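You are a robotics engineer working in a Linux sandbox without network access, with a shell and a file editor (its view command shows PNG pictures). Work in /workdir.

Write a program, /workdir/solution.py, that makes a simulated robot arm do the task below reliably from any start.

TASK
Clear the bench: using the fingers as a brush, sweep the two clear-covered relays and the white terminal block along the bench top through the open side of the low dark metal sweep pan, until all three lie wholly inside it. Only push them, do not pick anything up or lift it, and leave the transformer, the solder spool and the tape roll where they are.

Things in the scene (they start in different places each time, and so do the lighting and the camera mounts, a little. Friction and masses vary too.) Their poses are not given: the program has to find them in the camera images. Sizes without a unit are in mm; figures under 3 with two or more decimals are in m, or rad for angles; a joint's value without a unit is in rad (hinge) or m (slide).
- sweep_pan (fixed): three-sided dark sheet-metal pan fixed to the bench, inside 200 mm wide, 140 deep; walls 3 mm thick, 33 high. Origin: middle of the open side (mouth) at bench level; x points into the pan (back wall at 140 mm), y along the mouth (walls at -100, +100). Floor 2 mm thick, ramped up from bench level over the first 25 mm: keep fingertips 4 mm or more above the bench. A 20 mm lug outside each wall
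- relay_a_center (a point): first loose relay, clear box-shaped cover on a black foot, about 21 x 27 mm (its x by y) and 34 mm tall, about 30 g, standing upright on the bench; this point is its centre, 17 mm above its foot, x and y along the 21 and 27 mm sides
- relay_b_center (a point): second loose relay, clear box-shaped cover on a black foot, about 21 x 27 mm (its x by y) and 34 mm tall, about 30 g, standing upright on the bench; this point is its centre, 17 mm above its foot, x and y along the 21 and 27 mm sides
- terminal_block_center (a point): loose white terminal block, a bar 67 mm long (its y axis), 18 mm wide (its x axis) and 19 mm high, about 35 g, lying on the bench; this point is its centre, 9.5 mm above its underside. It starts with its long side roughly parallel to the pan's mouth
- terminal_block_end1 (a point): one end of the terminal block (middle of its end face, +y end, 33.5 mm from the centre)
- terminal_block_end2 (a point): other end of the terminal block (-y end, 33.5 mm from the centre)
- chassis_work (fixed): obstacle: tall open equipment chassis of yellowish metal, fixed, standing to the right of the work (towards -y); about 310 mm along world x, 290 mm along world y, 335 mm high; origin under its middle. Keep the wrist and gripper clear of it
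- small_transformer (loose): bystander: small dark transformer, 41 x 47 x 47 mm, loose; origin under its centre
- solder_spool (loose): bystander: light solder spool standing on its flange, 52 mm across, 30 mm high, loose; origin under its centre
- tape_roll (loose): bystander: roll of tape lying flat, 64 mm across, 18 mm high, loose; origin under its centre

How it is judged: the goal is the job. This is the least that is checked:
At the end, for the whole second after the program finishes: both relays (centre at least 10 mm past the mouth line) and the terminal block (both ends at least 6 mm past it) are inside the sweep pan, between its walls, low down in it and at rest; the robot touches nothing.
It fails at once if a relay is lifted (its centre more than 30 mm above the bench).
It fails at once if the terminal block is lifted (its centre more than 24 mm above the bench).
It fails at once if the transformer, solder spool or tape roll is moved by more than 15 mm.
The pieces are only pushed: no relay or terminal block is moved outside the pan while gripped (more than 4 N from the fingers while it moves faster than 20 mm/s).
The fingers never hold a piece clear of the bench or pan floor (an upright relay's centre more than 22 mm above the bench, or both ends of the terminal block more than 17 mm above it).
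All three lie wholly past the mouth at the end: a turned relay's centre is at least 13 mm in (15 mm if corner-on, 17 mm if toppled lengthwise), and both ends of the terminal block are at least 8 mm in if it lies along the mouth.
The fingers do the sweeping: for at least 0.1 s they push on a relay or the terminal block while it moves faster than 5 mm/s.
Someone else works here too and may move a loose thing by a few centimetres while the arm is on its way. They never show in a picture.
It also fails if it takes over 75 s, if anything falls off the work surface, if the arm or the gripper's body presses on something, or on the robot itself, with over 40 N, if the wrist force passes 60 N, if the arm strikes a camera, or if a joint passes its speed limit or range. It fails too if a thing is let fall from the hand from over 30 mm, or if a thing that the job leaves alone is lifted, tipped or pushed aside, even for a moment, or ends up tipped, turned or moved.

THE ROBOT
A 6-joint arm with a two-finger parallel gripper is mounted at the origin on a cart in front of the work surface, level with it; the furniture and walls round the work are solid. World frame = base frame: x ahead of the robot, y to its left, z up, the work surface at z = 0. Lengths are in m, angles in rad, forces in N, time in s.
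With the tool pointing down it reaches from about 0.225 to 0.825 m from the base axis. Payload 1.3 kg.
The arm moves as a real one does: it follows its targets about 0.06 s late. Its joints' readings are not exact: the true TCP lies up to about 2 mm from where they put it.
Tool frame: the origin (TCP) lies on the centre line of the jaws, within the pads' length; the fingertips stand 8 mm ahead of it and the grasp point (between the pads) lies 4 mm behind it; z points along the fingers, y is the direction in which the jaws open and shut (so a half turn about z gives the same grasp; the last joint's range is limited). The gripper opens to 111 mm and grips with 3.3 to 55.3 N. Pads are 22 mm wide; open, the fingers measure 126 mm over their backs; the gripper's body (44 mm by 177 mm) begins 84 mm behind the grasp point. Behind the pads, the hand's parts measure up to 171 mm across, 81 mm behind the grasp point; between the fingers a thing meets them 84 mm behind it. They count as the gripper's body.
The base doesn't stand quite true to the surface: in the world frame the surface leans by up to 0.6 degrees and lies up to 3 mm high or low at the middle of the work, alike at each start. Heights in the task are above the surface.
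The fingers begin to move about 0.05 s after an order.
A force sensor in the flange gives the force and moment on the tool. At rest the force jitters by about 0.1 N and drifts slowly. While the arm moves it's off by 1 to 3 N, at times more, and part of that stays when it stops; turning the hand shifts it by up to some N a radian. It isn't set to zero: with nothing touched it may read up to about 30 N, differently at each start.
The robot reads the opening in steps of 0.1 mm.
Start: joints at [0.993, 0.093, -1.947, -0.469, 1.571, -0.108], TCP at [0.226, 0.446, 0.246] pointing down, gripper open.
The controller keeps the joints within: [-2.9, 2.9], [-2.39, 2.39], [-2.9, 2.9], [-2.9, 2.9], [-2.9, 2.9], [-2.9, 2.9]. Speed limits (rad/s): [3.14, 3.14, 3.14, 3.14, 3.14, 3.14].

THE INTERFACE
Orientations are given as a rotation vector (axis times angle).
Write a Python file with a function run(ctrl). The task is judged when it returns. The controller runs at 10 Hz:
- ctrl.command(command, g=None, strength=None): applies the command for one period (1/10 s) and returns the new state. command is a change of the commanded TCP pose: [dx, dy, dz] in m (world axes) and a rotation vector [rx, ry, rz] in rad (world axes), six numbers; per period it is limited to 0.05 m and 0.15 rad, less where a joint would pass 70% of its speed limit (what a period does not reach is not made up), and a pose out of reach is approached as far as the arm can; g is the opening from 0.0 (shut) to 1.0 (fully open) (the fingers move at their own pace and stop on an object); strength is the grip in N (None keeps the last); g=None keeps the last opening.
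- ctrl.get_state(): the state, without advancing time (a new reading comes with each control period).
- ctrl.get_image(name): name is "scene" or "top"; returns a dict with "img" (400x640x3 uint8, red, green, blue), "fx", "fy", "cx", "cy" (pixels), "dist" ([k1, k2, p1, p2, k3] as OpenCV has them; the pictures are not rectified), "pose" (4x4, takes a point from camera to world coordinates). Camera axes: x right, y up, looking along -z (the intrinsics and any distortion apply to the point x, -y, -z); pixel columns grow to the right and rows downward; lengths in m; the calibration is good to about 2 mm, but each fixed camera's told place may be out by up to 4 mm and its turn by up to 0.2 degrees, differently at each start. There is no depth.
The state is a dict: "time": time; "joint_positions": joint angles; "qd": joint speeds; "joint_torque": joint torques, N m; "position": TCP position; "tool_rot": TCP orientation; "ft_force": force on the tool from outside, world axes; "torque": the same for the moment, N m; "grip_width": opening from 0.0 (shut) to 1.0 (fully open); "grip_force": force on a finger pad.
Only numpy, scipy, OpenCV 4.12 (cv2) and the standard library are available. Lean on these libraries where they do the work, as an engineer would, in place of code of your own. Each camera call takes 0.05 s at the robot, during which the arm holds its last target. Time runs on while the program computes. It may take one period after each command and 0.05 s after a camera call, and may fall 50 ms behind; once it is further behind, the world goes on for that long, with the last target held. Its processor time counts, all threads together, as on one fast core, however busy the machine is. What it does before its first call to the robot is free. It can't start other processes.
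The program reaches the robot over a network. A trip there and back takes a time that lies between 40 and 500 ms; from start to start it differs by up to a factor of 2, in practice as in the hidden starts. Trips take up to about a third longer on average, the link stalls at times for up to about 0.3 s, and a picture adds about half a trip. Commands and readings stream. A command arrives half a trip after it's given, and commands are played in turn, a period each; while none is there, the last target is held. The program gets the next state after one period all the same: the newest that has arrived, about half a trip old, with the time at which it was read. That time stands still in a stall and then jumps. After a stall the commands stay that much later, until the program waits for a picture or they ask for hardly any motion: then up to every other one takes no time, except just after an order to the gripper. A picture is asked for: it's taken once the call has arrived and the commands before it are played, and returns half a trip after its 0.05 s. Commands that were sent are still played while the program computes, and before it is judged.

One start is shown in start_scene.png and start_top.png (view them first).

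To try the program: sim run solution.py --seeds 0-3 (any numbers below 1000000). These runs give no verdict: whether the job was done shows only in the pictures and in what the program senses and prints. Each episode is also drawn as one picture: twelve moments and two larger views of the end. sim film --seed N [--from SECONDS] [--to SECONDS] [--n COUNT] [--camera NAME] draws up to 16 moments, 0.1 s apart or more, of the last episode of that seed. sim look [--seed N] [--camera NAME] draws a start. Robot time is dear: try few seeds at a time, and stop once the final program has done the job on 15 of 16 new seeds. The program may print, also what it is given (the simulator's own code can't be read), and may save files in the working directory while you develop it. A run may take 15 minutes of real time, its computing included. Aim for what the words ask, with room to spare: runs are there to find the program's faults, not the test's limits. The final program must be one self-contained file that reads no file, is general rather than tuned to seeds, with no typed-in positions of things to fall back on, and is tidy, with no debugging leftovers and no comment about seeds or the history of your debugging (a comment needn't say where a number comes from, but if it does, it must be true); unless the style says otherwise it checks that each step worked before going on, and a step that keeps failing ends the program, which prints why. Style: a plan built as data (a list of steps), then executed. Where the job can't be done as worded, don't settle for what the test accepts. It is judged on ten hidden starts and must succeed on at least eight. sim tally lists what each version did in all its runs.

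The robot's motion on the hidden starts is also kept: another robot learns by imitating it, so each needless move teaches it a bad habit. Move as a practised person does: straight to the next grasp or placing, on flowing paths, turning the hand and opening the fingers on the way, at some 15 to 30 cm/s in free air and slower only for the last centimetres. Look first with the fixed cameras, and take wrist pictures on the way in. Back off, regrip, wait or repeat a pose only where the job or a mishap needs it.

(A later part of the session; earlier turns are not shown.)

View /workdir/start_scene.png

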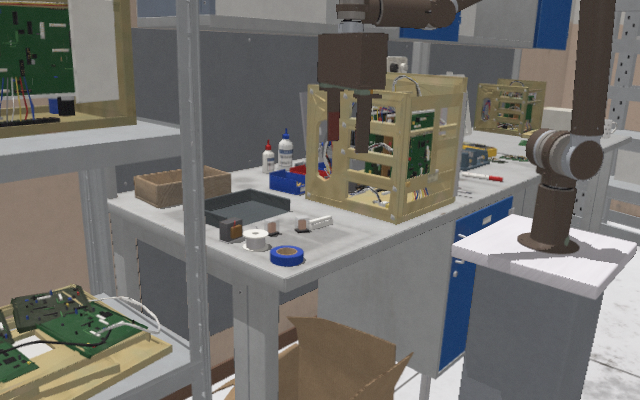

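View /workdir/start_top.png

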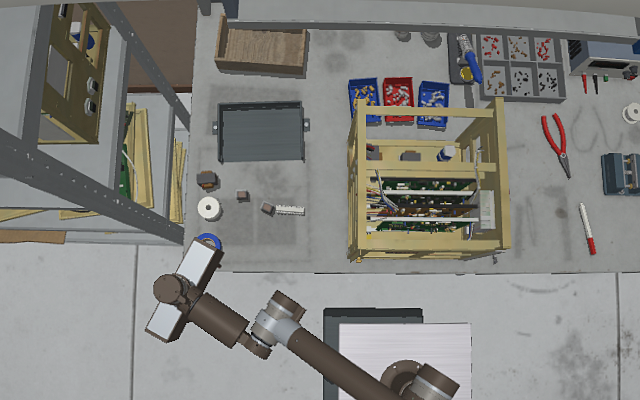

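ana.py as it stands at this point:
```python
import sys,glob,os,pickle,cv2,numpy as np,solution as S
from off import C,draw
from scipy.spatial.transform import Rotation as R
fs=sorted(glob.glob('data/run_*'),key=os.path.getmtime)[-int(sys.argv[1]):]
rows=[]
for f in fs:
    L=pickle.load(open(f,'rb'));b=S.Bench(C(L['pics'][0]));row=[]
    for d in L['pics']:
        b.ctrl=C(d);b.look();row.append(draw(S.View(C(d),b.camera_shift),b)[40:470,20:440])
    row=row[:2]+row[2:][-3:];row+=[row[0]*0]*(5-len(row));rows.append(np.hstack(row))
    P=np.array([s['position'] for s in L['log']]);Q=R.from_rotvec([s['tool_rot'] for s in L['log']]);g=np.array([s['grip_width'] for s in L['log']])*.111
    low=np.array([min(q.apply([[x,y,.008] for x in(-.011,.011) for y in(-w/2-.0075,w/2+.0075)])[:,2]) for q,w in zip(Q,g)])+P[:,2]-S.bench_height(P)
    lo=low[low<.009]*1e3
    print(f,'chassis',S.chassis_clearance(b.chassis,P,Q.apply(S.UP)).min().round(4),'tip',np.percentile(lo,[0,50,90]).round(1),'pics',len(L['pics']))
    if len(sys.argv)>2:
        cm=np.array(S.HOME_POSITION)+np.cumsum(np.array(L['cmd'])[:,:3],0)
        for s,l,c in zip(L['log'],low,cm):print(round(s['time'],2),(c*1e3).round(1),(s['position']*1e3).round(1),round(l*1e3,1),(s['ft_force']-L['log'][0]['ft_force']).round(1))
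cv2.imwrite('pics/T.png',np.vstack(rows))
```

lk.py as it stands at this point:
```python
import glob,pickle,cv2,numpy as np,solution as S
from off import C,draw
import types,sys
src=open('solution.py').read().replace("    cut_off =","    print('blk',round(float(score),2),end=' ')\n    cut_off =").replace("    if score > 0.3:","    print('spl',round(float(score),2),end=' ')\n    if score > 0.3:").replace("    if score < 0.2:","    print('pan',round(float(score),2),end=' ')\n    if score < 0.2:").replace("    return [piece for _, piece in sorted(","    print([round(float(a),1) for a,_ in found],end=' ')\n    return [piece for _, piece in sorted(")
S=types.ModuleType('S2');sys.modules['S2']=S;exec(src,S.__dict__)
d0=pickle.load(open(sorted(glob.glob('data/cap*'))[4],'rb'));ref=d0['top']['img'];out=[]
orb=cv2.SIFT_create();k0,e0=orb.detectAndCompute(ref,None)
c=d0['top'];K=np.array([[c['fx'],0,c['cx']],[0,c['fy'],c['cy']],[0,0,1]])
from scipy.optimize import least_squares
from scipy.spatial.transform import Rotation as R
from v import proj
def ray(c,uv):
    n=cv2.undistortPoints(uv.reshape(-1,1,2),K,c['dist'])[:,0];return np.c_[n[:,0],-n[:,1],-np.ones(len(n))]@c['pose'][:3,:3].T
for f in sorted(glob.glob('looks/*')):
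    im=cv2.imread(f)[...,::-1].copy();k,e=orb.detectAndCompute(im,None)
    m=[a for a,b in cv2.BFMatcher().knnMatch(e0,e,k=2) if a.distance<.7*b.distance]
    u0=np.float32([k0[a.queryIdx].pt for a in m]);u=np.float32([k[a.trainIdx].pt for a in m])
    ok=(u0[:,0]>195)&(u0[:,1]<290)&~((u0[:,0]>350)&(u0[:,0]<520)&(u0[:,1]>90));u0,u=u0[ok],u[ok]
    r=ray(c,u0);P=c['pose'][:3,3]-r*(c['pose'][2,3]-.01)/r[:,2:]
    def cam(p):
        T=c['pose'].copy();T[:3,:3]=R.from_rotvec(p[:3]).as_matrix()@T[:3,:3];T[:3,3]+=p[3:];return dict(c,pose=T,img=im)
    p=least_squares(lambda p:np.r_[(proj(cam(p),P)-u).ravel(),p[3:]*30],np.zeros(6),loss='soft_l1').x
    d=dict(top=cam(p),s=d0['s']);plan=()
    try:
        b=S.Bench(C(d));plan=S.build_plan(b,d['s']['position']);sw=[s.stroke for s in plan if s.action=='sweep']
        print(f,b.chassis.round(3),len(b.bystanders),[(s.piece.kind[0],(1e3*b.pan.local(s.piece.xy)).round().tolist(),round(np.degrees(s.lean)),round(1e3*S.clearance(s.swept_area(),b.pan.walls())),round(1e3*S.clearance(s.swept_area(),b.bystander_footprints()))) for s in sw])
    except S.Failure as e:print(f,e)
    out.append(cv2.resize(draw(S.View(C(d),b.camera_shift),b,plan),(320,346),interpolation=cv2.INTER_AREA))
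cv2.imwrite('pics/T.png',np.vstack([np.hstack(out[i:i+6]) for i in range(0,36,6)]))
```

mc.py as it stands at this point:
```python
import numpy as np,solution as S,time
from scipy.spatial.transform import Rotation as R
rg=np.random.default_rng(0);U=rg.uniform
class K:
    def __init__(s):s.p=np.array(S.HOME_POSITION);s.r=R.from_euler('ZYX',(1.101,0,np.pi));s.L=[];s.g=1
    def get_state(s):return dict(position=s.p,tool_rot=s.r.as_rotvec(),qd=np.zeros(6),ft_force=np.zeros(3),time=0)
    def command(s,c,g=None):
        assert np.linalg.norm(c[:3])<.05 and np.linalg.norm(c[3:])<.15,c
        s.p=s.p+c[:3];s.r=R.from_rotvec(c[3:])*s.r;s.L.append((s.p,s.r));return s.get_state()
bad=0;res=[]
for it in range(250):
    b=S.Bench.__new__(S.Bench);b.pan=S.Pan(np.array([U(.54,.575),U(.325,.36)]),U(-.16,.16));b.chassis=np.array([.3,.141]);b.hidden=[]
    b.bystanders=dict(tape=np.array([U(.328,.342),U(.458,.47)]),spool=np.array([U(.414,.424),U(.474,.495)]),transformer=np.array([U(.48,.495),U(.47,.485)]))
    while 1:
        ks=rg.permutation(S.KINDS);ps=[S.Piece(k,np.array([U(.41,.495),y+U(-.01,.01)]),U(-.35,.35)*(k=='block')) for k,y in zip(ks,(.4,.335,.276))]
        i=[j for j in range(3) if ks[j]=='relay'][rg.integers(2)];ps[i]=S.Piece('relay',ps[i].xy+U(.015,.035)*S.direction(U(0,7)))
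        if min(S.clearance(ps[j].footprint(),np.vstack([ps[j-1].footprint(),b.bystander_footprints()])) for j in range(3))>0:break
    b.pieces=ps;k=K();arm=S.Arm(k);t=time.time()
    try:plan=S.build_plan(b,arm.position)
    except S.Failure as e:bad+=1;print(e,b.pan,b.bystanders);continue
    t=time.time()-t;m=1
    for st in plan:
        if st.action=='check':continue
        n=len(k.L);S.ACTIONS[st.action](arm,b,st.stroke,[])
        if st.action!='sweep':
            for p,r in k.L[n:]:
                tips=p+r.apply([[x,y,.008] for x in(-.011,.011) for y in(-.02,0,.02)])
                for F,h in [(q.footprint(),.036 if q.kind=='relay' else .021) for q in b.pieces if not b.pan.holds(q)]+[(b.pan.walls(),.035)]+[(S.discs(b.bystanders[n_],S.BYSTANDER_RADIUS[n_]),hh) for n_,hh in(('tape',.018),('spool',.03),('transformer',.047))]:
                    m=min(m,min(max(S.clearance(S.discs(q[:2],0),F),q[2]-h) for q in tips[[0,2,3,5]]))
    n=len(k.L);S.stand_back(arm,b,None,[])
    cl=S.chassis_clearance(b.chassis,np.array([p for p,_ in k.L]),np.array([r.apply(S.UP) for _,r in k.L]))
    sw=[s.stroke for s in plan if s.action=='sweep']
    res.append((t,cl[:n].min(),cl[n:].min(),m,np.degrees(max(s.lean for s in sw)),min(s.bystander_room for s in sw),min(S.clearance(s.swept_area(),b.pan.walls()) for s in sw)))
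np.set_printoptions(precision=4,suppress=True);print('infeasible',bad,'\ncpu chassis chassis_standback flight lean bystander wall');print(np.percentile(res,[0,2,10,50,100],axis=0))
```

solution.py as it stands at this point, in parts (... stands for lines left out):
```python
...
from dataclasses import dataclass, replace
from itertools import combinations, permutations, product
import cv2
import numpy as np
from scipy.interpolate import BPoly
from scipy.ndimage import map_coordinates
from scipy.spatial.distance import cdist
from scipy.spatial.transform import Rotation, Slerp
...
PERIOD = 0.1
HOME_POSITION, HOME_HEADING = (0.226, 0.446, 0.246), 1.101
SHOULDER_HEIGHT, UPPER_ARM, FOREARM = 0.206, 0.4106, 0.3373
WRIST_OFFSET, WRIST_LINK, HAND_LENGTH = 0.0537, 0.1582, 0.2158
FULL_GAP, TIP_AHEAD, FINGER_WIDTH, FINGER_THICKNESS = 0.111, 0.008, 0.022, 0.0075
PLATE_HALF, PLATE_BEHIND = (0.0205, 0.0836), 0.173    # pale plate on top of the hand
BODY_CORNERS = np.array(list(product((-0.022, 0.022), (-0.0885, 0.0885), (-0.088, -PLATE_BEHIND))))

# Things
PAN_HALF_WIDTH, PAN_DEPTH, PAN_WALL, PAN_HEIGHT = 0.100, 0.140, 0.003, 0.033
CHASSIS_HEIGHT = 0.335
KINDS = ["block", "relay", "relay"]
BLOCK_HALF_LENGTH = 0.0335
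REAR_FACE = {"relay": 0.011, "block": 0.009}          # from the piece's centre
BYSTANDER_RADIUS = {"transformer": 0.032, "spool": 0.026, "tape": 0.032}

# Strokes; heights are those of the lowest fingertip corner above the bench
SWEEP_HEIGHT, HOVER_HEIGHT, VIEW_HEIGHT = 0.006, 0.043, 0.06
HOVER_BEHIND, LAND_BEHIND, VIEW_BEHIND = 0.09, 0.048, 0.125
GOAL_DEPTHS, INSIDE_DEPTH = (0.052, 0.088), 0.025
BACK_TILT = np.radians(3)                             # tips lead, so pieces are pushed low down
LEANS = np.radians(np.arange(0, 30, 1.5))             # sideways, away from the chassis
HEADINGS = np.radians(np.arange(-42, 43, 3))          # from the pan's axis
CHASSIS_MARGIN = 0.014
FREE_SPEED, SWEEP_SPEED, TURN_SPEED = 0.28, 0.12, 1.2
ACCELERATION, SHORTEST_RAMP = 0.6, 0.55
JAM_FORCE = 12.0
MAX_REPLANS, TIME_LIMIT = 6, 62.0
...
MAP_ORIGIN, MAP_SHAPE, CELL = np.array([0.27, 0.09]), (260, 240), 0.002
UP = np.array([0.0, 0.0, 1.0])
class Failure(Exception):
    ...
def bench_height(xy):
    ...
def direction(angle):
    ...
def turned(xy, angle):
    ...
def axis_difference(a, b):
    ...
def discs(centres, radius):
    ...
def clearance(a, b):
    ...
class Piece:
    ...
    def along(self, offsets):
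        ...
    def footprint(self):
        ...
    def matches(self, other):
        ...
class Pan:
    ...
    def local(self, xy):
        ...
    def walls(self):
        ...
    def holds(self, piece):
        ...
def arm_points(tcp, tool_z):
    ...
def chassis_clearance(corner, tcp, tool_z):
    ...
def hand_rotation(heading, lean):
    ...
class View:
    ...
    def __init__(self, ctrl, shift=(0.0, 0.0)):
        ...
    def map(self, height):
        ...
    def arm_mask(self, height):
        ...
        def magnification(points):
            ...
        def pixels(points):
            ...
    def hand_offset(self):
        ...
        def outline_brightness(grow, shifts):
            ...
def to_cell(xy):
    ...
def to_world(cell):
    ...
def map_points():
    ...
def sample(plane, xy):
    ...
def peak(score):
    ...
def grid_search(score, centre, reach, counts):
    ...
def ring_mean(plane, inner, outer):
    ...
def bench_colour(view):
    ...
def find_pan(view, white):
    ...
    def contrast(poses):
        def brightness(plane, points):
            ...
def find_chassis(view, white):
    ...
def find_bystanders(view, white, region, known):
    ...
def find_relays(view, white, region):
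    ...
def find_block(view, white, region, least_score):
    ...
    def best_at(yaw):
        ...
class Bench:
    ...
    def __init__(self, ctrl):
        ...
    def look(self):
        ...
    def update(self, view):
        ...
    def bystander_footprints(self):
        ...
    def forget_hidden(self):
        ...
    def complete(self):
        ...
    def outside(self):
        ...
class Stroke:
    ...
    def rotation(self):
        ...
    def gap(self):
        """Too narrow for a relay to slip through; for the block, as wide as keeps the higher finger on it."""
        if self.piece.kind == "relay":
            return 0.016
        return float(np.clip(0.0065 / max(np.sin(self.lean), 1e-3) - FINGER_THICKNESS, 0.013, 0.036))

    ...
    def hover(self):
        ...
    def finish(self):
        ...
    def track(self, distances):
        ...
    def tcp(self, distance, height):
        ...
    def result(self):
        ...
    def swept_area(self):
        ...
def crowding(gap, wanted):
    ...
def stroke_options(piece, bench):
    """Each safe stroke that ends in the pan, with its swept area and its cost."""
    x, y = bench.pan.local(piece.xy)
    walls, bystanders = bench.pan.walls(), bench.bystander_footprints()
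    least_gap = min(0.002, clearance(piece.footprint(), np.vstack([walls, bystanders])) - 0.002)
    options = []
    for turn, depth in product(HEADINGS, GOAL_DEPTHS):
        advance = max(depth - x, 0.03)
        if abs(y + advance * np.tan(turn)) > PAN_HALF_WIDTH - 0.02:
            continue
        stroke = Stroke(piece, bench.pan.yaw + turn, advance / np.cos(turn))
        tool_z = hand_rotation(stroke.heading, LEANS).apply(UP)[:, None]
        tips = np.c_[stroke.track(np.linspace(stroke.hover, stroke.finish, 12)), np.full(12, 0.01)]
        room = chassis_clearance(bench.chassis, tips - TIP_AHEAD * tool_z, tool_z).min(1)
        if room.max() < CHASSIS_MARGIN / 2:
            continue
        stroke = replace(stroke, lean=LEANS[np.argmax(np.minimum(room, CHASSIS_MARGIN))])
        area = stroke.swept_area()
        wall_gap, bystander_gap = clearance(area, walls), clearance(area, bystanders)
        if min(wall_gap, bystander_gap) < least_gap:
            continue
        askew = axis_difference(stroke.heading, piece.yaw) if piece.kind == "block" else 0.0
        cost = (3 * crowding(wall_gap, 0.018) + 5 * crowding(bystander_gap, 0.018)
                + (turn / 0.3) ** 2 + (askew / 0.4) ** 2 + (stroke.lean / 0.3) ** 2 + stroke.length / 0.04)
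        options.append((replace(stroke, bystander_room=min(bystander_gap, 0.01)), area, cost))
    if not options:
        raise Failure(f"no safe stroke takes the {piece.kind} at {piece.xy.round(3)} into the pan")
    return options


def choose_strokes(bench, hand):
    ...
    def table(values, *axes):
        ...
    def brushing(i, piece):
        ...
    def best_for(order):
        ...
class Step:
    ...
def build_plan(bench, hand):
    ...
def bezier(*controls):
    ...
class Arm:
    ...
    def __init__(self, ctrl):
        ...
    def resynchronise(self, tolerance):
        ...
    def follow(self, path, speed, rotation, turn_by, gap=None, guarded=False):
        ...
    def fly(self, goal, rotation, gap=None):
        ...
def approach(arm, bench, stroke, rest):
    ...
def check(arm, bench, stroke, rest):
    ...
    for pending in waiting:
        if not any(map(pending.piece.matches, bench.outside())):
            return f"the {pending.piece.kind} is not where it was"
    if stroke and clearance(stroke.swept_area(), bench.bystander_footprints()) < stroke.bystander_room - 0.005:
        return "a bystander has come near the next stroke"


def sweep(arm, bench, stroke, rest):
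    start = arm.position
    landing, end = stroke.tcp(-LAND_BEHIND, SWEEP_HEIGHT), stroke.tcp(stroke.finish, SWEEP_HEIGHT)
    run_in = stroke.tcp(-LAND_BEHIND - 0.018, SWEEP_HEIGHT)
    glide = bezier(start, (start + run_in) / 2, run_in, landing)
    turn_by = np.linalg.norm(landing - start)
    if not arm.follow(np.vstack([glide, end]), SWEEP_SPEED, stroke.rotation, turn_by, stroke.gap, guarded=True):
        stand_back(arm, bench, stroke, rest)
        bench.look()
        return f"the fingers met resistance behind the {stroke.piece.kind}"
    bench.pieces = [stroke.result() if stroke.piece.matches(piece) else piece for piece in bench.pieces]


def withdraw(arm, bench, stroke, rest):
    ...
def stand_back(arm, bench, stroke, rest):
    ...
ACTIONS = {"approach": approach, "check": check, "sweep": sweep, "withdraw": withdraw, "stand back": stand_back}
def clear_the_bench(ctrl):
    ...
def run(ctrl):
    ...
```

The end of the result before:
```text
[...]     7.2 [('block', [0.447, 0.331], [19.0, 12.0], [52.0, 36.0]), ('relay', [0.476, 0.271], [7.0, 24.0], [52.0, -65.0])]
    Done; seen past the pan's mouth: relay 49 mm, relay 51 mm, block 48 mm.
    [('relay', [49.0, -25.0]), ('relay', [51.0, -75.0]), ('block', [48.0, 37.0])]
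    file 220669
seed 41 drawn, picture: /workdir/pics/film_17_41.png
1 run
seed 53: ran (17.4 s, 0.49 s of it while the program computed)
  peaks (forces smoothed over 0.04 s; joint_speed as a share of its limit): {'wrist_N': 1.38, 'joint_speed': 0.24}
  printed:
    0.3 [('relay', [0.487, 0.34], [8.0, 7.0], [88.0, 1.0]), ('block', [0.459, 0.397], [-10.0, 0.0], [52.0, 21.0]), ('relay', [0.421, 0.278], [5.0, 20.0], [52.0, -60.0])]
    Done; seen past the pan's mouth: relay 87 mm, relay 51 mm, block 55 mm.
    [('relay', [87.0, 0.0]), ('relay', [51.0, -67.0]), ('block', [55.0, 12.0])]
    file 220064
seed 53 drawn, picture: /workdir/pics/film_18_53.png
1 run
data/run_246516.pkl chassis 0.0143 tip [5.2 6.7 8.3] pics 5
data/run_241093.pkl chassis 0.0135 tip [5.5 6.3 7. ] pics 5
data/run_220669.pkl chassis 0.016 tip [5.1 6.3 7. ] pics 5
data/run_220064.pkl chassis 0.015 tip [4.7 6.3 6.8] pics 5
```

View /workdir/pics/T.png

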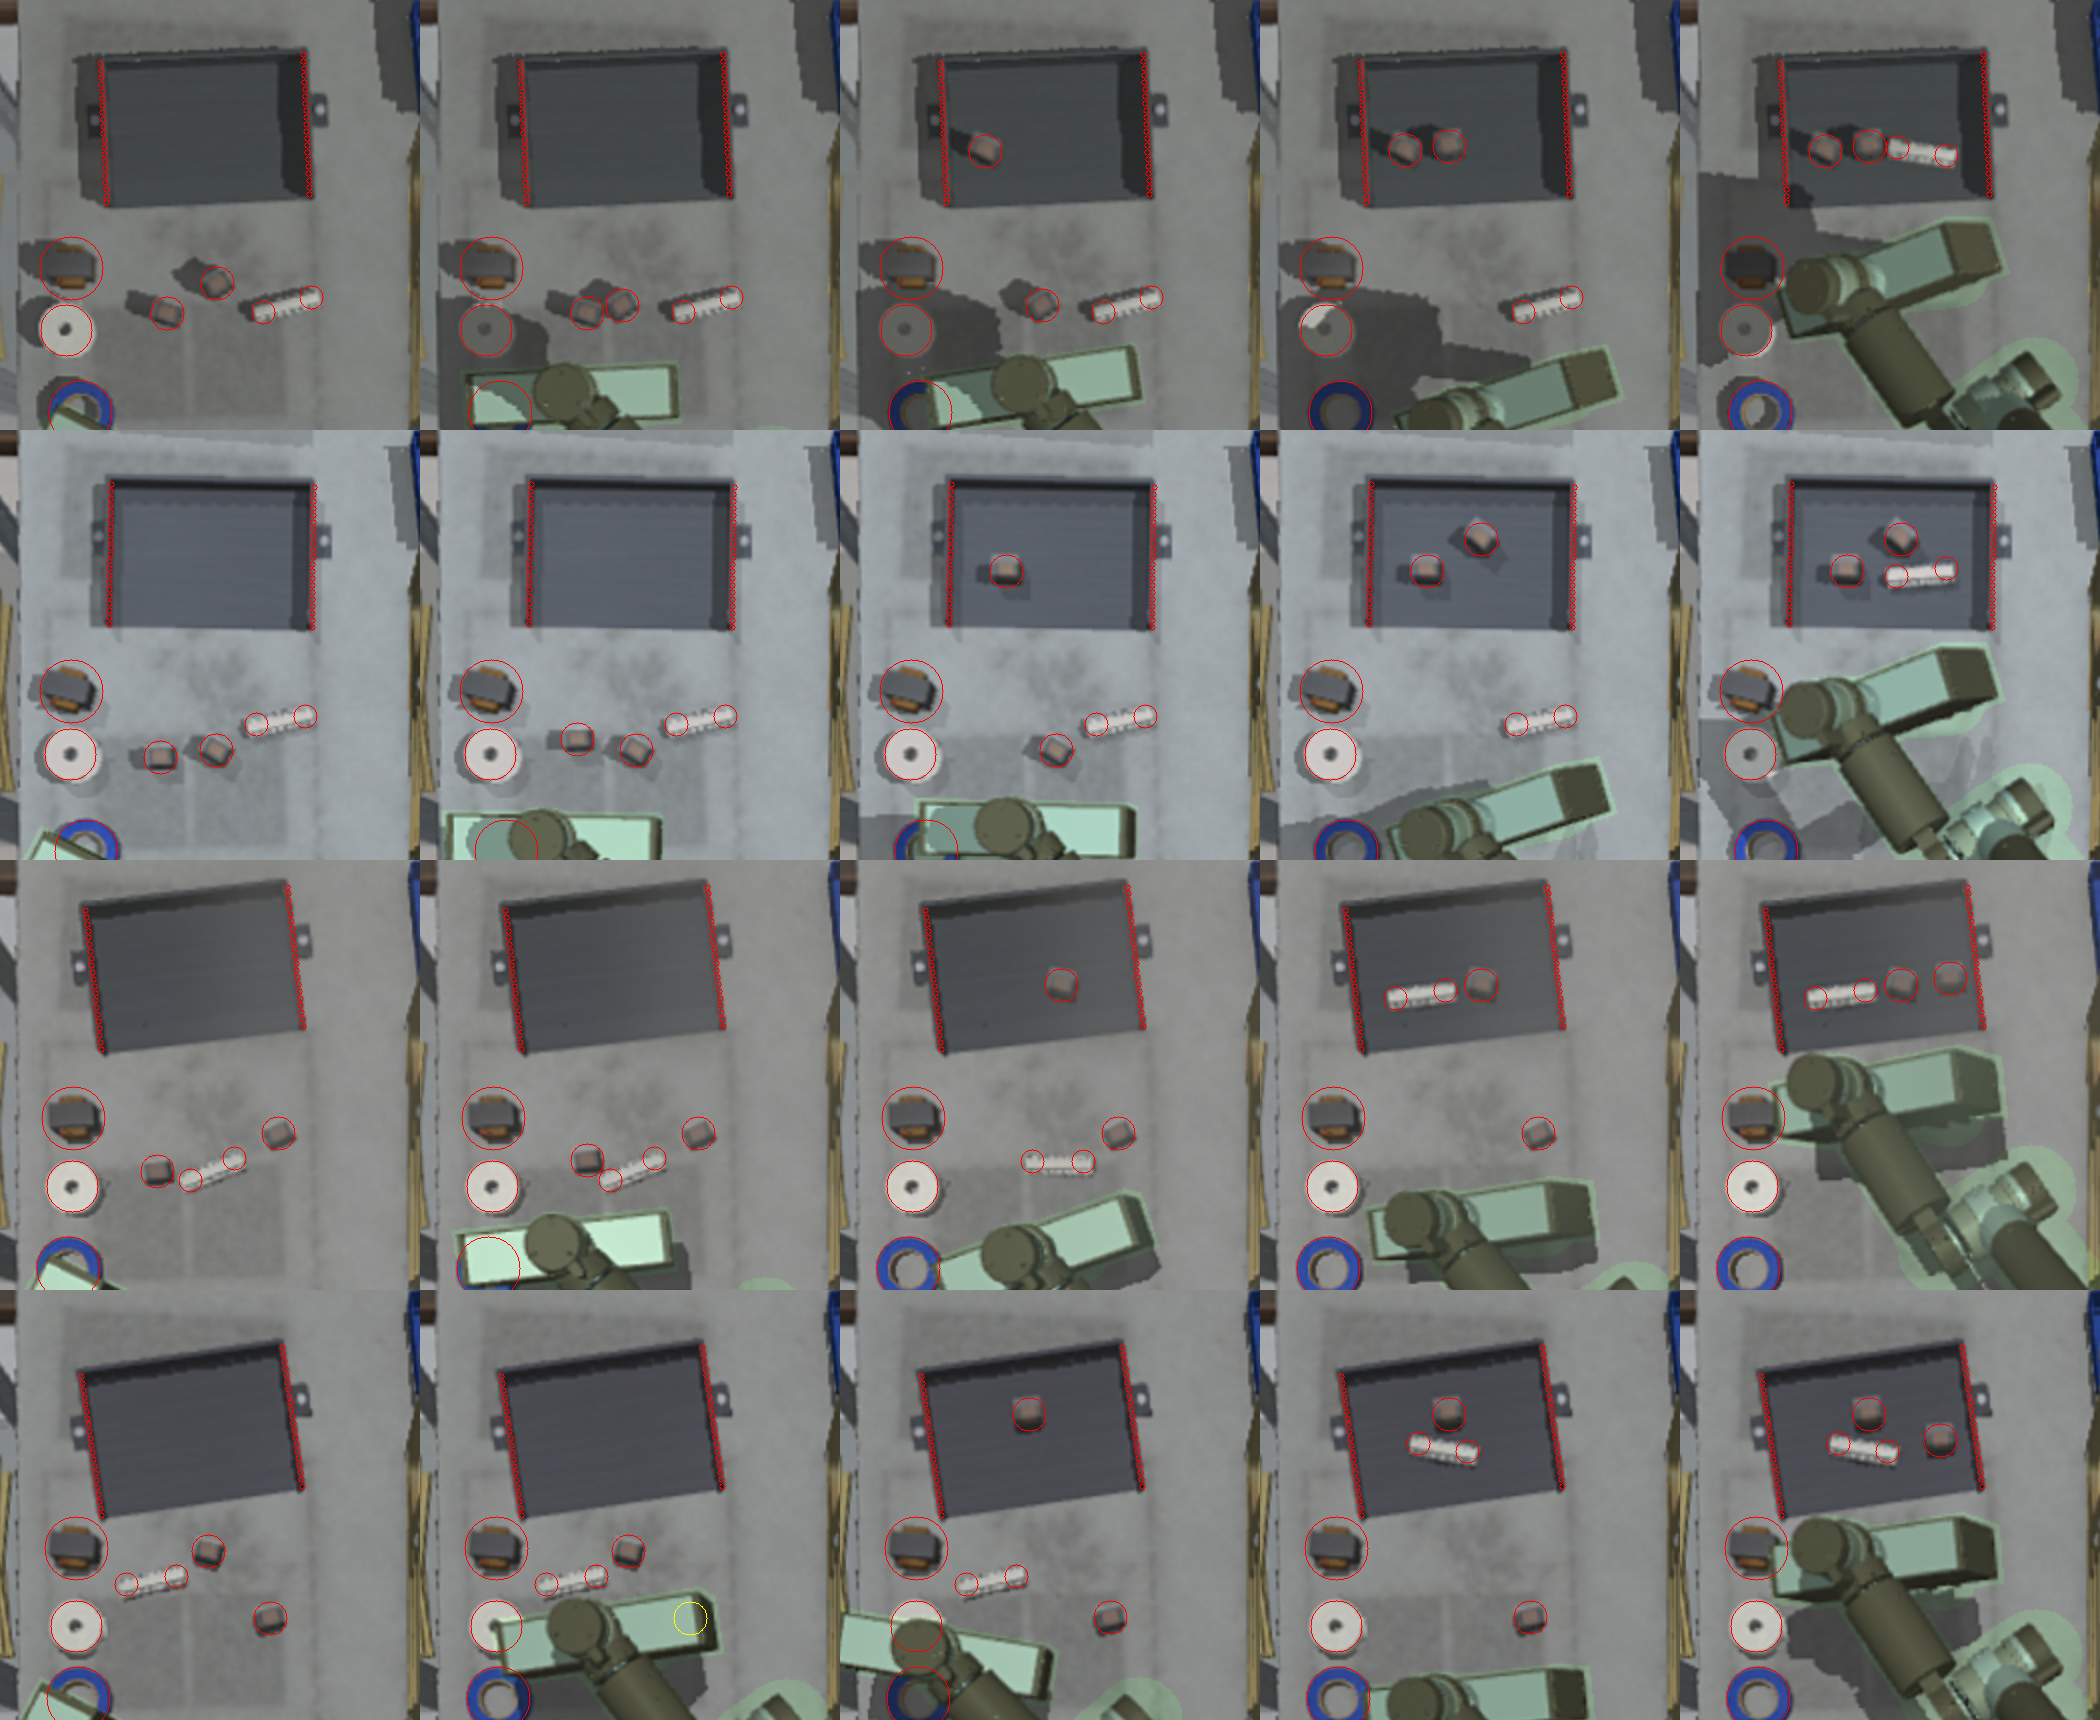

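```bash
cd /workdir; python3 ana.py 4 v | awk '/run_246516/{f=1} /run_220669/{f=0} f' | awk '$1>11.5 && $1<15.2'; sim film --seed 20 --from 12.5 --to 14.8 --n 12
```

```text
11.53 [356.8 237.8  55.4] [358.1 241.1  56.9] 44.5 [ 5.9 -0.3 -1.8]
11.88 [356.9 237.9  55.2] [356.4 239.4  56. ] 43.6 [ 5.7  0.4 -2.1]
11.98 [358.  238.2  53.5] [356.7 238.9  56. ] 43.6 [ 5.4  0.3 -2.2]
12.08 [360.6 239.   49.3] [357.7 238.8  56.5] 44.0 [ 5.3  0.3 -1.8]
12.18 [365.1 240.4  42.4] [359.1 238.6  54.1] 41.7 [ 5.3  0.3 -2.6]
12.28 [371.4 242.4  33.8] [361.5 238.7  46.8] 34.4 [ 5.3 -0.6 -2.3]
12.38 [379.4 244.9  25.6] [367.9 240.7  38.9] 26.4 [ 5.7 -0.  -1.8]
12.48 [389.2 248.   19.9] [374.9 242.8  30.1] 17.6 [ 4.8 -0.  -3.7]
12.58 [400.4 251.5  18.7] [383.7 245.5  22.9] 10.4 [ 4.6 -0.4 -2.4]
12.68 [411.6 255.1  18.7] [395.2 249.4  20. ] 7.3 [ 4.9 -1.1 -3.6]
12.78 [422.8 258.6  18.8] [407.3 253.4  20. ] 7.3 [ 5.3  0.7 -3. ]
12.88 [434.1 262.1  18.9] [418.5 257.   20. ] 7.2 [ 5.2  0.2 -2.6]
12.98 [445.3 265.7  18.9] [429.6 260.5  20. ] 7.1 [ 5.7 -0.4 -1.4]
13.08 [456.6 269.2  19. ] [440.9 263.9  20.1] 7.1 [ 4.9  0.6 -2.3]
13.18 [467.8 272.7  19.1] [452.1 267.4  20.1] 7.1 [ 4.9  0.5 -2.6]
13.28 [479.1 276.3  19.1] [463.3 270.9  20.1] 7.0 [ 5.6 -0.1 -2.1]
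13.38 [490.3 279.8  19.2] [474.5 274.3  20.2] 7.0 [ 4.8  0.3 -1.9]
13.48 [501.6 283.3  19.3] [485.8 277.8  20.2] 7.0 [ 5.8 -0.4 -1.4]
13.58 [512.8 286.9  19.3] [497.  281.3  20.3] 7.0 [ 5.4  0.  -1.7]
13.68 [524.  290.4  19.4] [508.2 284.8  20.3] 7.0 [ 4.6 -0.4 -1.7]
13.78 [535.3 293.9  19.5] [519.5 288.3  20.4] 7.0 [ 5.6 -1.  -1. ]
13.88 [546.5 297.5  19.5] [530.9 291.8  20.6] 7.1 [ 5.3 -0.6 -1.8]
13.98 [557.8 301.   19.6] [542.2 295.3  20.8] 7.2 [ 5.2 -0.1 -1.3]
14.08 [568.1 304.3  19.7] [554.  298.8  21.6] 7.9 [ 4.4 -0.  -0.9]
14.18 [576.1 306.8  19.7] [565.3 302.2  22.3] 8.5 [ 4.6 -0.3  0.2]
14.28 [580.9 308.3  19.8] [574.4 304.7  22.3] 8.5 [3.7 0.4 0.1]
14.38 [582.9 308.9  19.8] [580.5 306.   22.3] 8.5 [4.9 0.  1. ]
14.48 [583.1 309.   19.8] [584.5 306.5  22.3] 8.4 [5.  0.5 2.3]
14.58 [583.  308.9  20.1] [585.5 306.4  22.3] 8.4 [ 4.6 -0.1  1.6]
14.68 [582.2 308.7  22.7] [585.4 306.5  22.2] 8.3 [ 5.4 -0.4  1.6]
14.78 [580.  308.   29.4] [585.4 306.4  22.1] 8.3 [5.9 0.7 2.8]
14.88 [575.6 306.6  40.9] [582.8 306.5  22.5] 8.8 [ 5.9 -0.5  0.1]
14.98 [567.7 304.1  56.2] [577.  304.5  27.9] 14.4 [ 5.  -0.  -4.3]
15.08 [555.2 300.2  72.6] [571.3 303.5  43.9] 30.4 [ 6.5 -0.6 -2.2]
15.18 [537.8 294.7  85.8] [561.2 300.7  61. ] 47.5 [ 4.2 -1.2 -1.9]
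11.58 [477.  283.5  75.7] [515.8 297.8  74.9] 63.0 [ 1.5  3.1 -1.3]
11.68 [451.6 274.1  74.5] [490.4 288.7  76.5] 64.2 [ 0.3  2.6 -0.6]
11.78 [427.2 265.   71.6] [465.  279.5  76.2] 63.6 [ 0.8  1.7 -1.6]
11.88 [405.8 257.1  67.5] [437.7 273.7  73.6] 61.0 [ 0.   1.4 -1.8]
11.98 [389.2 251.   63. ] [415.3 265.4  70.5] 58.0 [ 0.4  2.  -1.6]
12.08 [378.  247.   59.1] [398.1 256.   66.3] 53.9 [-0.   1.8 -1.4]
12.18 [371.8 244.8  56.5] [384.5 250.8  62.1] 49.8 [ 0.7  3.4 -0.5]
12.28 [369.4 244.   55.4] [375.5 248.3  58.9] 46.6 [ 0.5  2.  -1.4]
12.38 [369.2 243.9  55.3] [370.2 247.4  56.8] 44.6 [ 1.1  1.6 -0.6]
12.73 [369.3 244.   55.1] [369.2 244.7  55.8] 43.5 [ 0.8  2.2 -1. ]
12.83 [370.4 244.3  53.4] [369.2 244.7  55.8] 43.5 [ 1.2  2.3 -0.8]
12.93 [373.2 245.2  49.3] [370.  244.7  56.2] 43.9 [ 1.2  2.1 -0.9]
13.03 [377.9 246.6  42.6] [371.4 244.7  54.1] 41.9 [ 1.1  1.9 -0.1]
13.13 [384.5 248.7  34.3] [374.2 245.1  47.2] 34.9 [ 0.2  1.1 -1. ]
13.23 [392.6 251.2  26.1] [380.9 247.2  39.4] 27.0 [ 0.4  2.2 -2.1]
13.33 [402.3 254.1  20.2] [388.1 249.3  30.7] 18.3 [ 1.2  1.8 -0.1]
13.43 [413.3 257.6  18.5] [397.  251.9  23.5] 11.1 [ 0.7  2.3 -0.4]
13.53 [424.5 261.   18.6] [408.3 255.7  20.1] 7.6 [ 0.5  1.7 -2.4]
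13.63 [435.7 264.5  18.7] [420.2 259.6  19.8] 7.2 [ 0.2  2.1 -1.3]
13.73 [447.  268.   18.7] [431.5 263.1  19.9] 7.2 [ 0.4  1.6 -1. ]
13.83 [458.2 271.4  18.8] [442.6 266.5  19.8] 7.1 [ 1.1  2.1 -1.4]
13.93 [469.4 274.9  18.9] [453.8 269.9  19.9] 7.1 [ 0.1  2.5 -1.7]
14.03 [480.7 278.4  18.9] [465.  273.3  19.9] 7.0 [ 0.5  1.9 -0.7]
14.13 [491.9 281.9  19. ] [476.2 276.7  19.9] 7.0 [ 0.5  2.7 -0.9]
14.23 [503.1 285.3  19.1] [487.4 280.2  19.9] 6.9 [ 1.8  2.3 -1.1]
14.33 [514.4 288.8  19.1] [498.6 283.6  20. ] 6.9 [ 0.7  2.2 -1.3]
14.43 [525.6 292.3  19.2] [509.7 287.   20. ] 6.8 [ 0.9  1.4 -1.2]
14.53 [536.8 295.8  19.3] [520.9 290.4  19.9] 6.7 [-0.3  1.3 -1.7]
14.63 [548.  299.2  19.3] [532.1 293.9  20. ] 6.7 [ 0.5  2.1 -2.1]
14.73 [559.3 302.7  19.4] [543.2 297.4  19.9] 6.5 [ 0.8  2.6 -0.9]
14.83 [569.6 305.9  19.5] [554.4 300.8  19.7] 6.4 [ 0.4  2.5 -0.6]
14.93 [577.6 308.4  19.5] [565.1 304.1  19.8] 6.3 [2.2 0.8 0. ]
15.03 [582.4 309.8  19.5] [574.2 306.6  19.8] 6.3 [ 1.6  1.  -0.3]
15.13 [584.3 310.4  19.5] [580.7 308.   19.8] 6.2 [-0.   1.7 -0.4]
picture: /workdir/pics/part_0_20.png
```

```bash
cd /workdir; python3 - <<'E'
s=open('solution.py').read()
def rep(a,b):
    global s
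    assert a in s,a
    s=s.replace(a,b)
rep("= 0.006, 0.043, 0.06","= 0.0054, 0.043, 0.06")
rep("np.clip(0.0065 / max(np.sin(self.lean), 1e-3) - FINGER_THICKNESS, 0.013, 0.036)","min(0.008 / max(np.sin(self.lean), 1e-3) - FINGER_THICKNESS, 0.036)")
rep("CHASSIS_HEIGHT =","RAMP_LENGTH, RAMP_RISE = 0.025, 0.0025                # the floor's 2 mm and a little to spare\nCHASSIS_HEIGHT =")
rep("""    landing, end = stroke.tcp(-LAND_BEHIND, SWEEP_HEIGHT), stroke.tcp(stroke.finish, SWEEP_HEIGHT)
    run_in = stroke.tcp(-LAND_BEHIND - 0.018, SWEEP_HEIGHT)
    glide = bezier(start, (start + run_in) / 2, run_in, landing)
    turn_by = np.linalg.norm(landing - start)
    if not arm.follow(np.vstack([glide, end]), SWEEP_SPEED,""","""    landing, run_in = stroke.tcp(-LAND_BEHIND, SWEEP_HEIGHT), stroke.tcp(-LAND_BEHIND - 0.018, SWEEP_HEIGHT)
    glide = bezier(start, (start + run_in) / 2, run_in, landing)
    distances = np.linspace(-LAND_BEHIND, stroke.finish, 30)[1:]
    piece_depths = bench.pan.local(stroke.track(distances + stroke.length - stroke.finish))[:, 0]
    heights = SWEEP_HEIGHT + np.interp(piece_depths, (0, RAMP_LENGTH), (0, RAMP_RISE))
    push = list(map(stroke.tcp, distances, heights))
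    turn_by = np.linalg.norm(landing - start)
    if not arm.follow(np.vstack([glide, push]), SWEEP_SPEED,""")
rep("""def sweep(arm, bench, stroke, rest):
""",'''def sweep(arm, bench, stroke, rest):
    """Glide down behind the piece and push it, rising with it on the ramp so as not to pin it."""
''')
open('solution.py','w').write(s)
t=open('lk.py').read()
t=t.replace("b=S.Bench(C(d));","b=S.Bench(C(d));B.append((b.pan.xy,b.pan.yaw,b.chassis,b.bystanders,[(p.kind,p.xy,p.yaw) for p in b.pieces]));").replace("out=[]","out=[];B=[]")+"pickle.dump(B,open('data/layouts.pkl','wb'))\n"
open('lk.py','w').write(t)
t=open('mc.py').read()
a=t.index("    b=S.Bench.__new__");b=t.index("        i=[j for")
t=t[:a]+"""    xy,yaw,ch,by,P=B[it%36];b=S.Bench.__new__(S.Bench);b.pan=S.Pan(xy,yaw);b.chassis=ch;b.hidden=[];b.bystanders=by
    while 1:
        ps=[S.Piece(*p) for p in P];ks=[p.kind for p in ps]
"""+t[b:]
t=t.replace("bad=0;","import pickle;B=pickle.load(open('data/layouts.pkl','rb'));bad=0;").replace("range(250)","range(432)").replace("U(.015,.035)","U(.015,.03)").replace("range(3))>0:","range(3))>-.008:").replace("print(e,b.pan,b.bystanders)","print(e,b.pan.local(ps[i].xy).round(3))")
open('mc2.py','w').write(t)
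E
python3 lk.py >/dev/null; python3 mc2.py
```

```text
Traceback (most recent call last):
  File "/workdir/mc2.py", line 27, in <module>
    for F,h in [(q.footprint(),.036 if q.kind=='relay' else .021) for q in b.pieces if not b.pan.holds(q)]+[(b.pan.walls(),.035)]+[(S.discs(b.bystanders[n_],S.BYSTANDER_RADIUS[n_]),hh) for n_,hh in(('tape',.018),('spool',.03),('transformer',.047))]:
                                                                                                                                            ~~~~~~~~~~~~^^^^
KeyError: 'tape'
```

```bash
cd /workdir; sed -i "s/('transformer',.047))\]/('transformer',.047)) if n_ in b.bystanders]/" mc2.py; python3 mc2.py
```

```text
no safe stroke takes the relay at [0.471 0.428] into the pan [-0.057  0.101]
no safe stroke takes the relay at [0.419 0.43 ] into the pan [-0.151  0.093]
no safe stroke takes the relay at [0.419 0.414] into the pan [-0.128  0.094]
no safe stroke takes the relay at [0.475 0.431] into the pan [-0.054  0.103]
no safe stroke takes the relay at [0.45  0.241] into the pan [-0.097 -0.093]
no safe stroke takes the relay at [0.437 0.24 ] into the pan [-0.136 -0.081]
no safe stroke takes the relay at [0.488 0.251] into the pan [-0.093 -0.087]
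no safe stroke takes the relay at [0.47  0.243] into the pan [-0.099 -0.075]
no safe stroke takes the relay at [0.495 0.258] into the pan [-0.064 -0.094]
no safe stroke takes the relay at [0.475 0.431] into the pan [-0.053  0.102]
no safe stroke takes the relay at [0.426 0.429] into the pan [-0.116  0.104]
no safe stroke takes the relay at [0.469 0.233] into the pan [-0.096 -0.085]
no safe stroke takes the relay at [0.42  0.238] into the pan [-0.113 -0.105]
no safe stroke takes the relay at [0.451 0.237] into the pan [-0.097 -0.096]
no safe stroke takes the relay at [0.426 0.238] into the pan [-0.108 -0.105]
no safe stroke takes the relay at [0.474 0.231] into the pan [-0.092 -0.088]
infeasible 16 
cpu chassis chassis_standback flight lean bystander wall
[[ 0.0521  0.0069  0.0109  0.001  10.5     0.0023  0.0021]
 [ 0.0609  0.0089  0.0137  0.0079 13.5     0.01    0.0065]
 [ 0.0724  0.0134  0.0152  0.0135 15.      0.01    0.0138]
 [ 0.0888  0.0149  0.0207  0.0182 22.5     0.01    0.0166]
 [ 0.1487  0.0182  0.0639  0.0277 28.5     0.01    0.0313]]
```

```bash
cd /workdir; python3 - <<'E'
s=open('solution.py').read()
def rep(a,b):
    global s
    assert a in s,a
    s=s.replace(a,b)
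rep("LEANS = np.radians(np.arange(0, 30, 1.5))             # sideways, away from the chassis",
'''LEANS = {"relay": np.radians(np.arange(0, 34, 1.5)),  # sideways, away from the chassis
         "block": np.radians(np.arange(0, 29, 1.5))}''')
rep("hand_rotation(stroke.heading, LEANS)","hand_rotation(stroke.heading, leans)")
rep("lean=LEANS[","lean=leans[")
rep("    options = []\n","    leans, options = LEANS[piece.kind], []\n")
open('solution.py','w').write(s)
E
python3 mc2.py | tail -7; cat solution.py wrap.txt > dev.py; for s in 20 36; do sim run dev.py --seeds $s; done
cp dev.py dev2.py; cat >> dev2.py <<'E'

_n=[0]
def _sw(arm,bench,stroke,rest):
    _n[0]+=1
    if _n[0]==2:   # fault injection: stop short but believe it went in
        sweep(arm,bench,replace(stroke,length=stroke.length-.075),rest)
        bench.pieces=[stroke.result() if replace(stroke,length=stroke.length-.075).result().matches(p) else p for p in bench.pieces];return
    if _n[0]==3:   # fault injection: false jam
        globals()['JAM_FORCE']=1.5;r=sweep(arm,bench,stroke,rest);globals()['JAM_FORCE']=12;return r
    return sweep(arm,bench,stroke,rest)
ACTIONS['sweep']=_sw
E
sim run dev2.py --seeds 23; python3 ana.py 3
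```

View /workdir/pics/T.png

```text
infeasible 6 
cpu chassis chassis_standback flight lean bystander wall
[[ 0.0543  0.007   0.0109  0.001  10.5     0.0023  0.002 ]
 [ 0.0669  0.0096  0.0139  0.0112 13.5     0.01    0.008 ]
 [ 0.0805  0.0135  0.0153  0.0137 15.      0.01    0.0138]
 [ 0.0966  0.0149  0.0214  0.0184 22.5     0.01    0.0166]
 [ 0.1483  0.0182  0.0639  0.0277 33.      0.01    0.0313]]
seed 20: ran (17.83 s, 0.5 s of it while the program computed)
  peaks (forces smoothed over 0.04 s; joint_speed as a share of its limit): {'wrist_N': 1.6, 'joint_speed': 0.25}; upsets: ['relay_a was moved 26 mm at 1.2 s']
  printed:
    0.3 [('relay', [0.436, 0.382], [2.0, 0.0], [52.0, 46.0]), ('relay', [0.465, 0.331], [-1.0, 4.0], [88.0, -15.0]), ('block', [0.444, 0.261], [17.0, 29.0], [52.0, -32.0])]
    Planning again: the relay is not where it was.
    2.5 [('relay', [0.436, 0.382], [8.0, 0.0], [52.0, 63.0]), ('relay', [0.444, 0.347], [8.0, 3.0], [52.0, 27.0]), ('block', [0.444, 0.261], [17.0, 29.0], [52.0, -32.0])]
    Done; seen past the pan's mouth: relay 53 mm, relay 50 mm, block 50 mm.
    [('relay', [53.0, 17.0]), ('relay', [50.0, 61.0]), ('block', [50.0, -38.0])]
    file 246516
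seed 20 drawn, picture: /workdir/pics/film_19_20.png
1 run
seed 36: ran (17.35 s, 0.38 s of it while the program computed)
  peaks (forces smoothed over 0.04 s; joint_speed as a share of its limit): {'wrist_N': 1.39, 'joint_speed': 0.24}
  printed:
    0.3 [('relay', [0.461, 0.404], [-2.0, 0.0], [52.0, 61.0]), ('block', [0.433, 0.325], [4.0, 7.0], [52.0, -1.0]), ('relay', [0.463, 0.274], [1.0, 20.0], [52.0, -61.0])]
    Done; seen past the pan's mouth: relay 52 mm, relay 49 mm, block 50 mm.
    [('relay', [52.0, 48.0]), ('relay', [49.0, -62.0]), ('block', [50.0, -3.0])]
    file 210923
seed 36 drawn, picture: /workdir/pics/film_20_36.png
1 run
seed 23: ran (27.81 s, 0.94 s of it while the program computed)
  peaks (forces smoothed over 0.04 s; joint_speed as a share of its limit): {'wrist_N': 2.77, 'joint_speed': 0.25}; upsets: ['relay_a was moved 27 mm at 1.1 s']
  printed:
    0.4 [('relay', [0.419, 0.392], [1.0, 0.0], [52.0, 56.0]), ('block', [0.468, 0.333], [1.0, 4.0], [52.0, -4.0]), ('relay', [0.461, 0.281], [-2.0, 16.0], [52.0, -63.0])]
    Planning again: the relay is not where it was.
    2.6 [('relay', [0.439, 0.408], [-2.0, 0.0], [52.0, 62.0]), ('block', [0.468, 0.333], [1.0, 4.0], [52.0, -4.0]), ('relay', [0.462, 0.281], [-2.0, 16.0], [52.0, -63.0])]
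    Planning again: 2 of the pieces are outside the pan.
    11.5 [('block', [0.545, 0.329], [4.0, 6.0], [52.0, -5.0]), ('relay', [0.462, 0.282], [-2.0, 16.0], [52.0, -63.0])]
    Planning again: the fingers met resistance behind the block.
    16.0 [('block', [0.545, 0.329], [4.0, 6.0], [52.0, -5.0]), ('relay', [0.462, 0.281], [-2.0, 16.0], [52.0, -63.0])]
    Done; seen past the pan's mouth: relay 50 mm, relay 52 mm, block 51 mm.
    [('relay', [50.0, 60.0]), ('relay', [52.0, -67.0]), ('block', [51.0, -0.0])]
    file 223705
seed 23 drawn, picture: /workdir/pics/film_21_23.png
1 run
data/run_246516.pkl chassis 0.0143 tip [5.1 6.6 8.2] pics 5
data/run_210923.pkl chassis 0.0128 tip [5.5 6.3 8.1] pics 5
data/run_223705.pkl chassis 0.012 tip [5.2 6.2 8.3] pics 9
```

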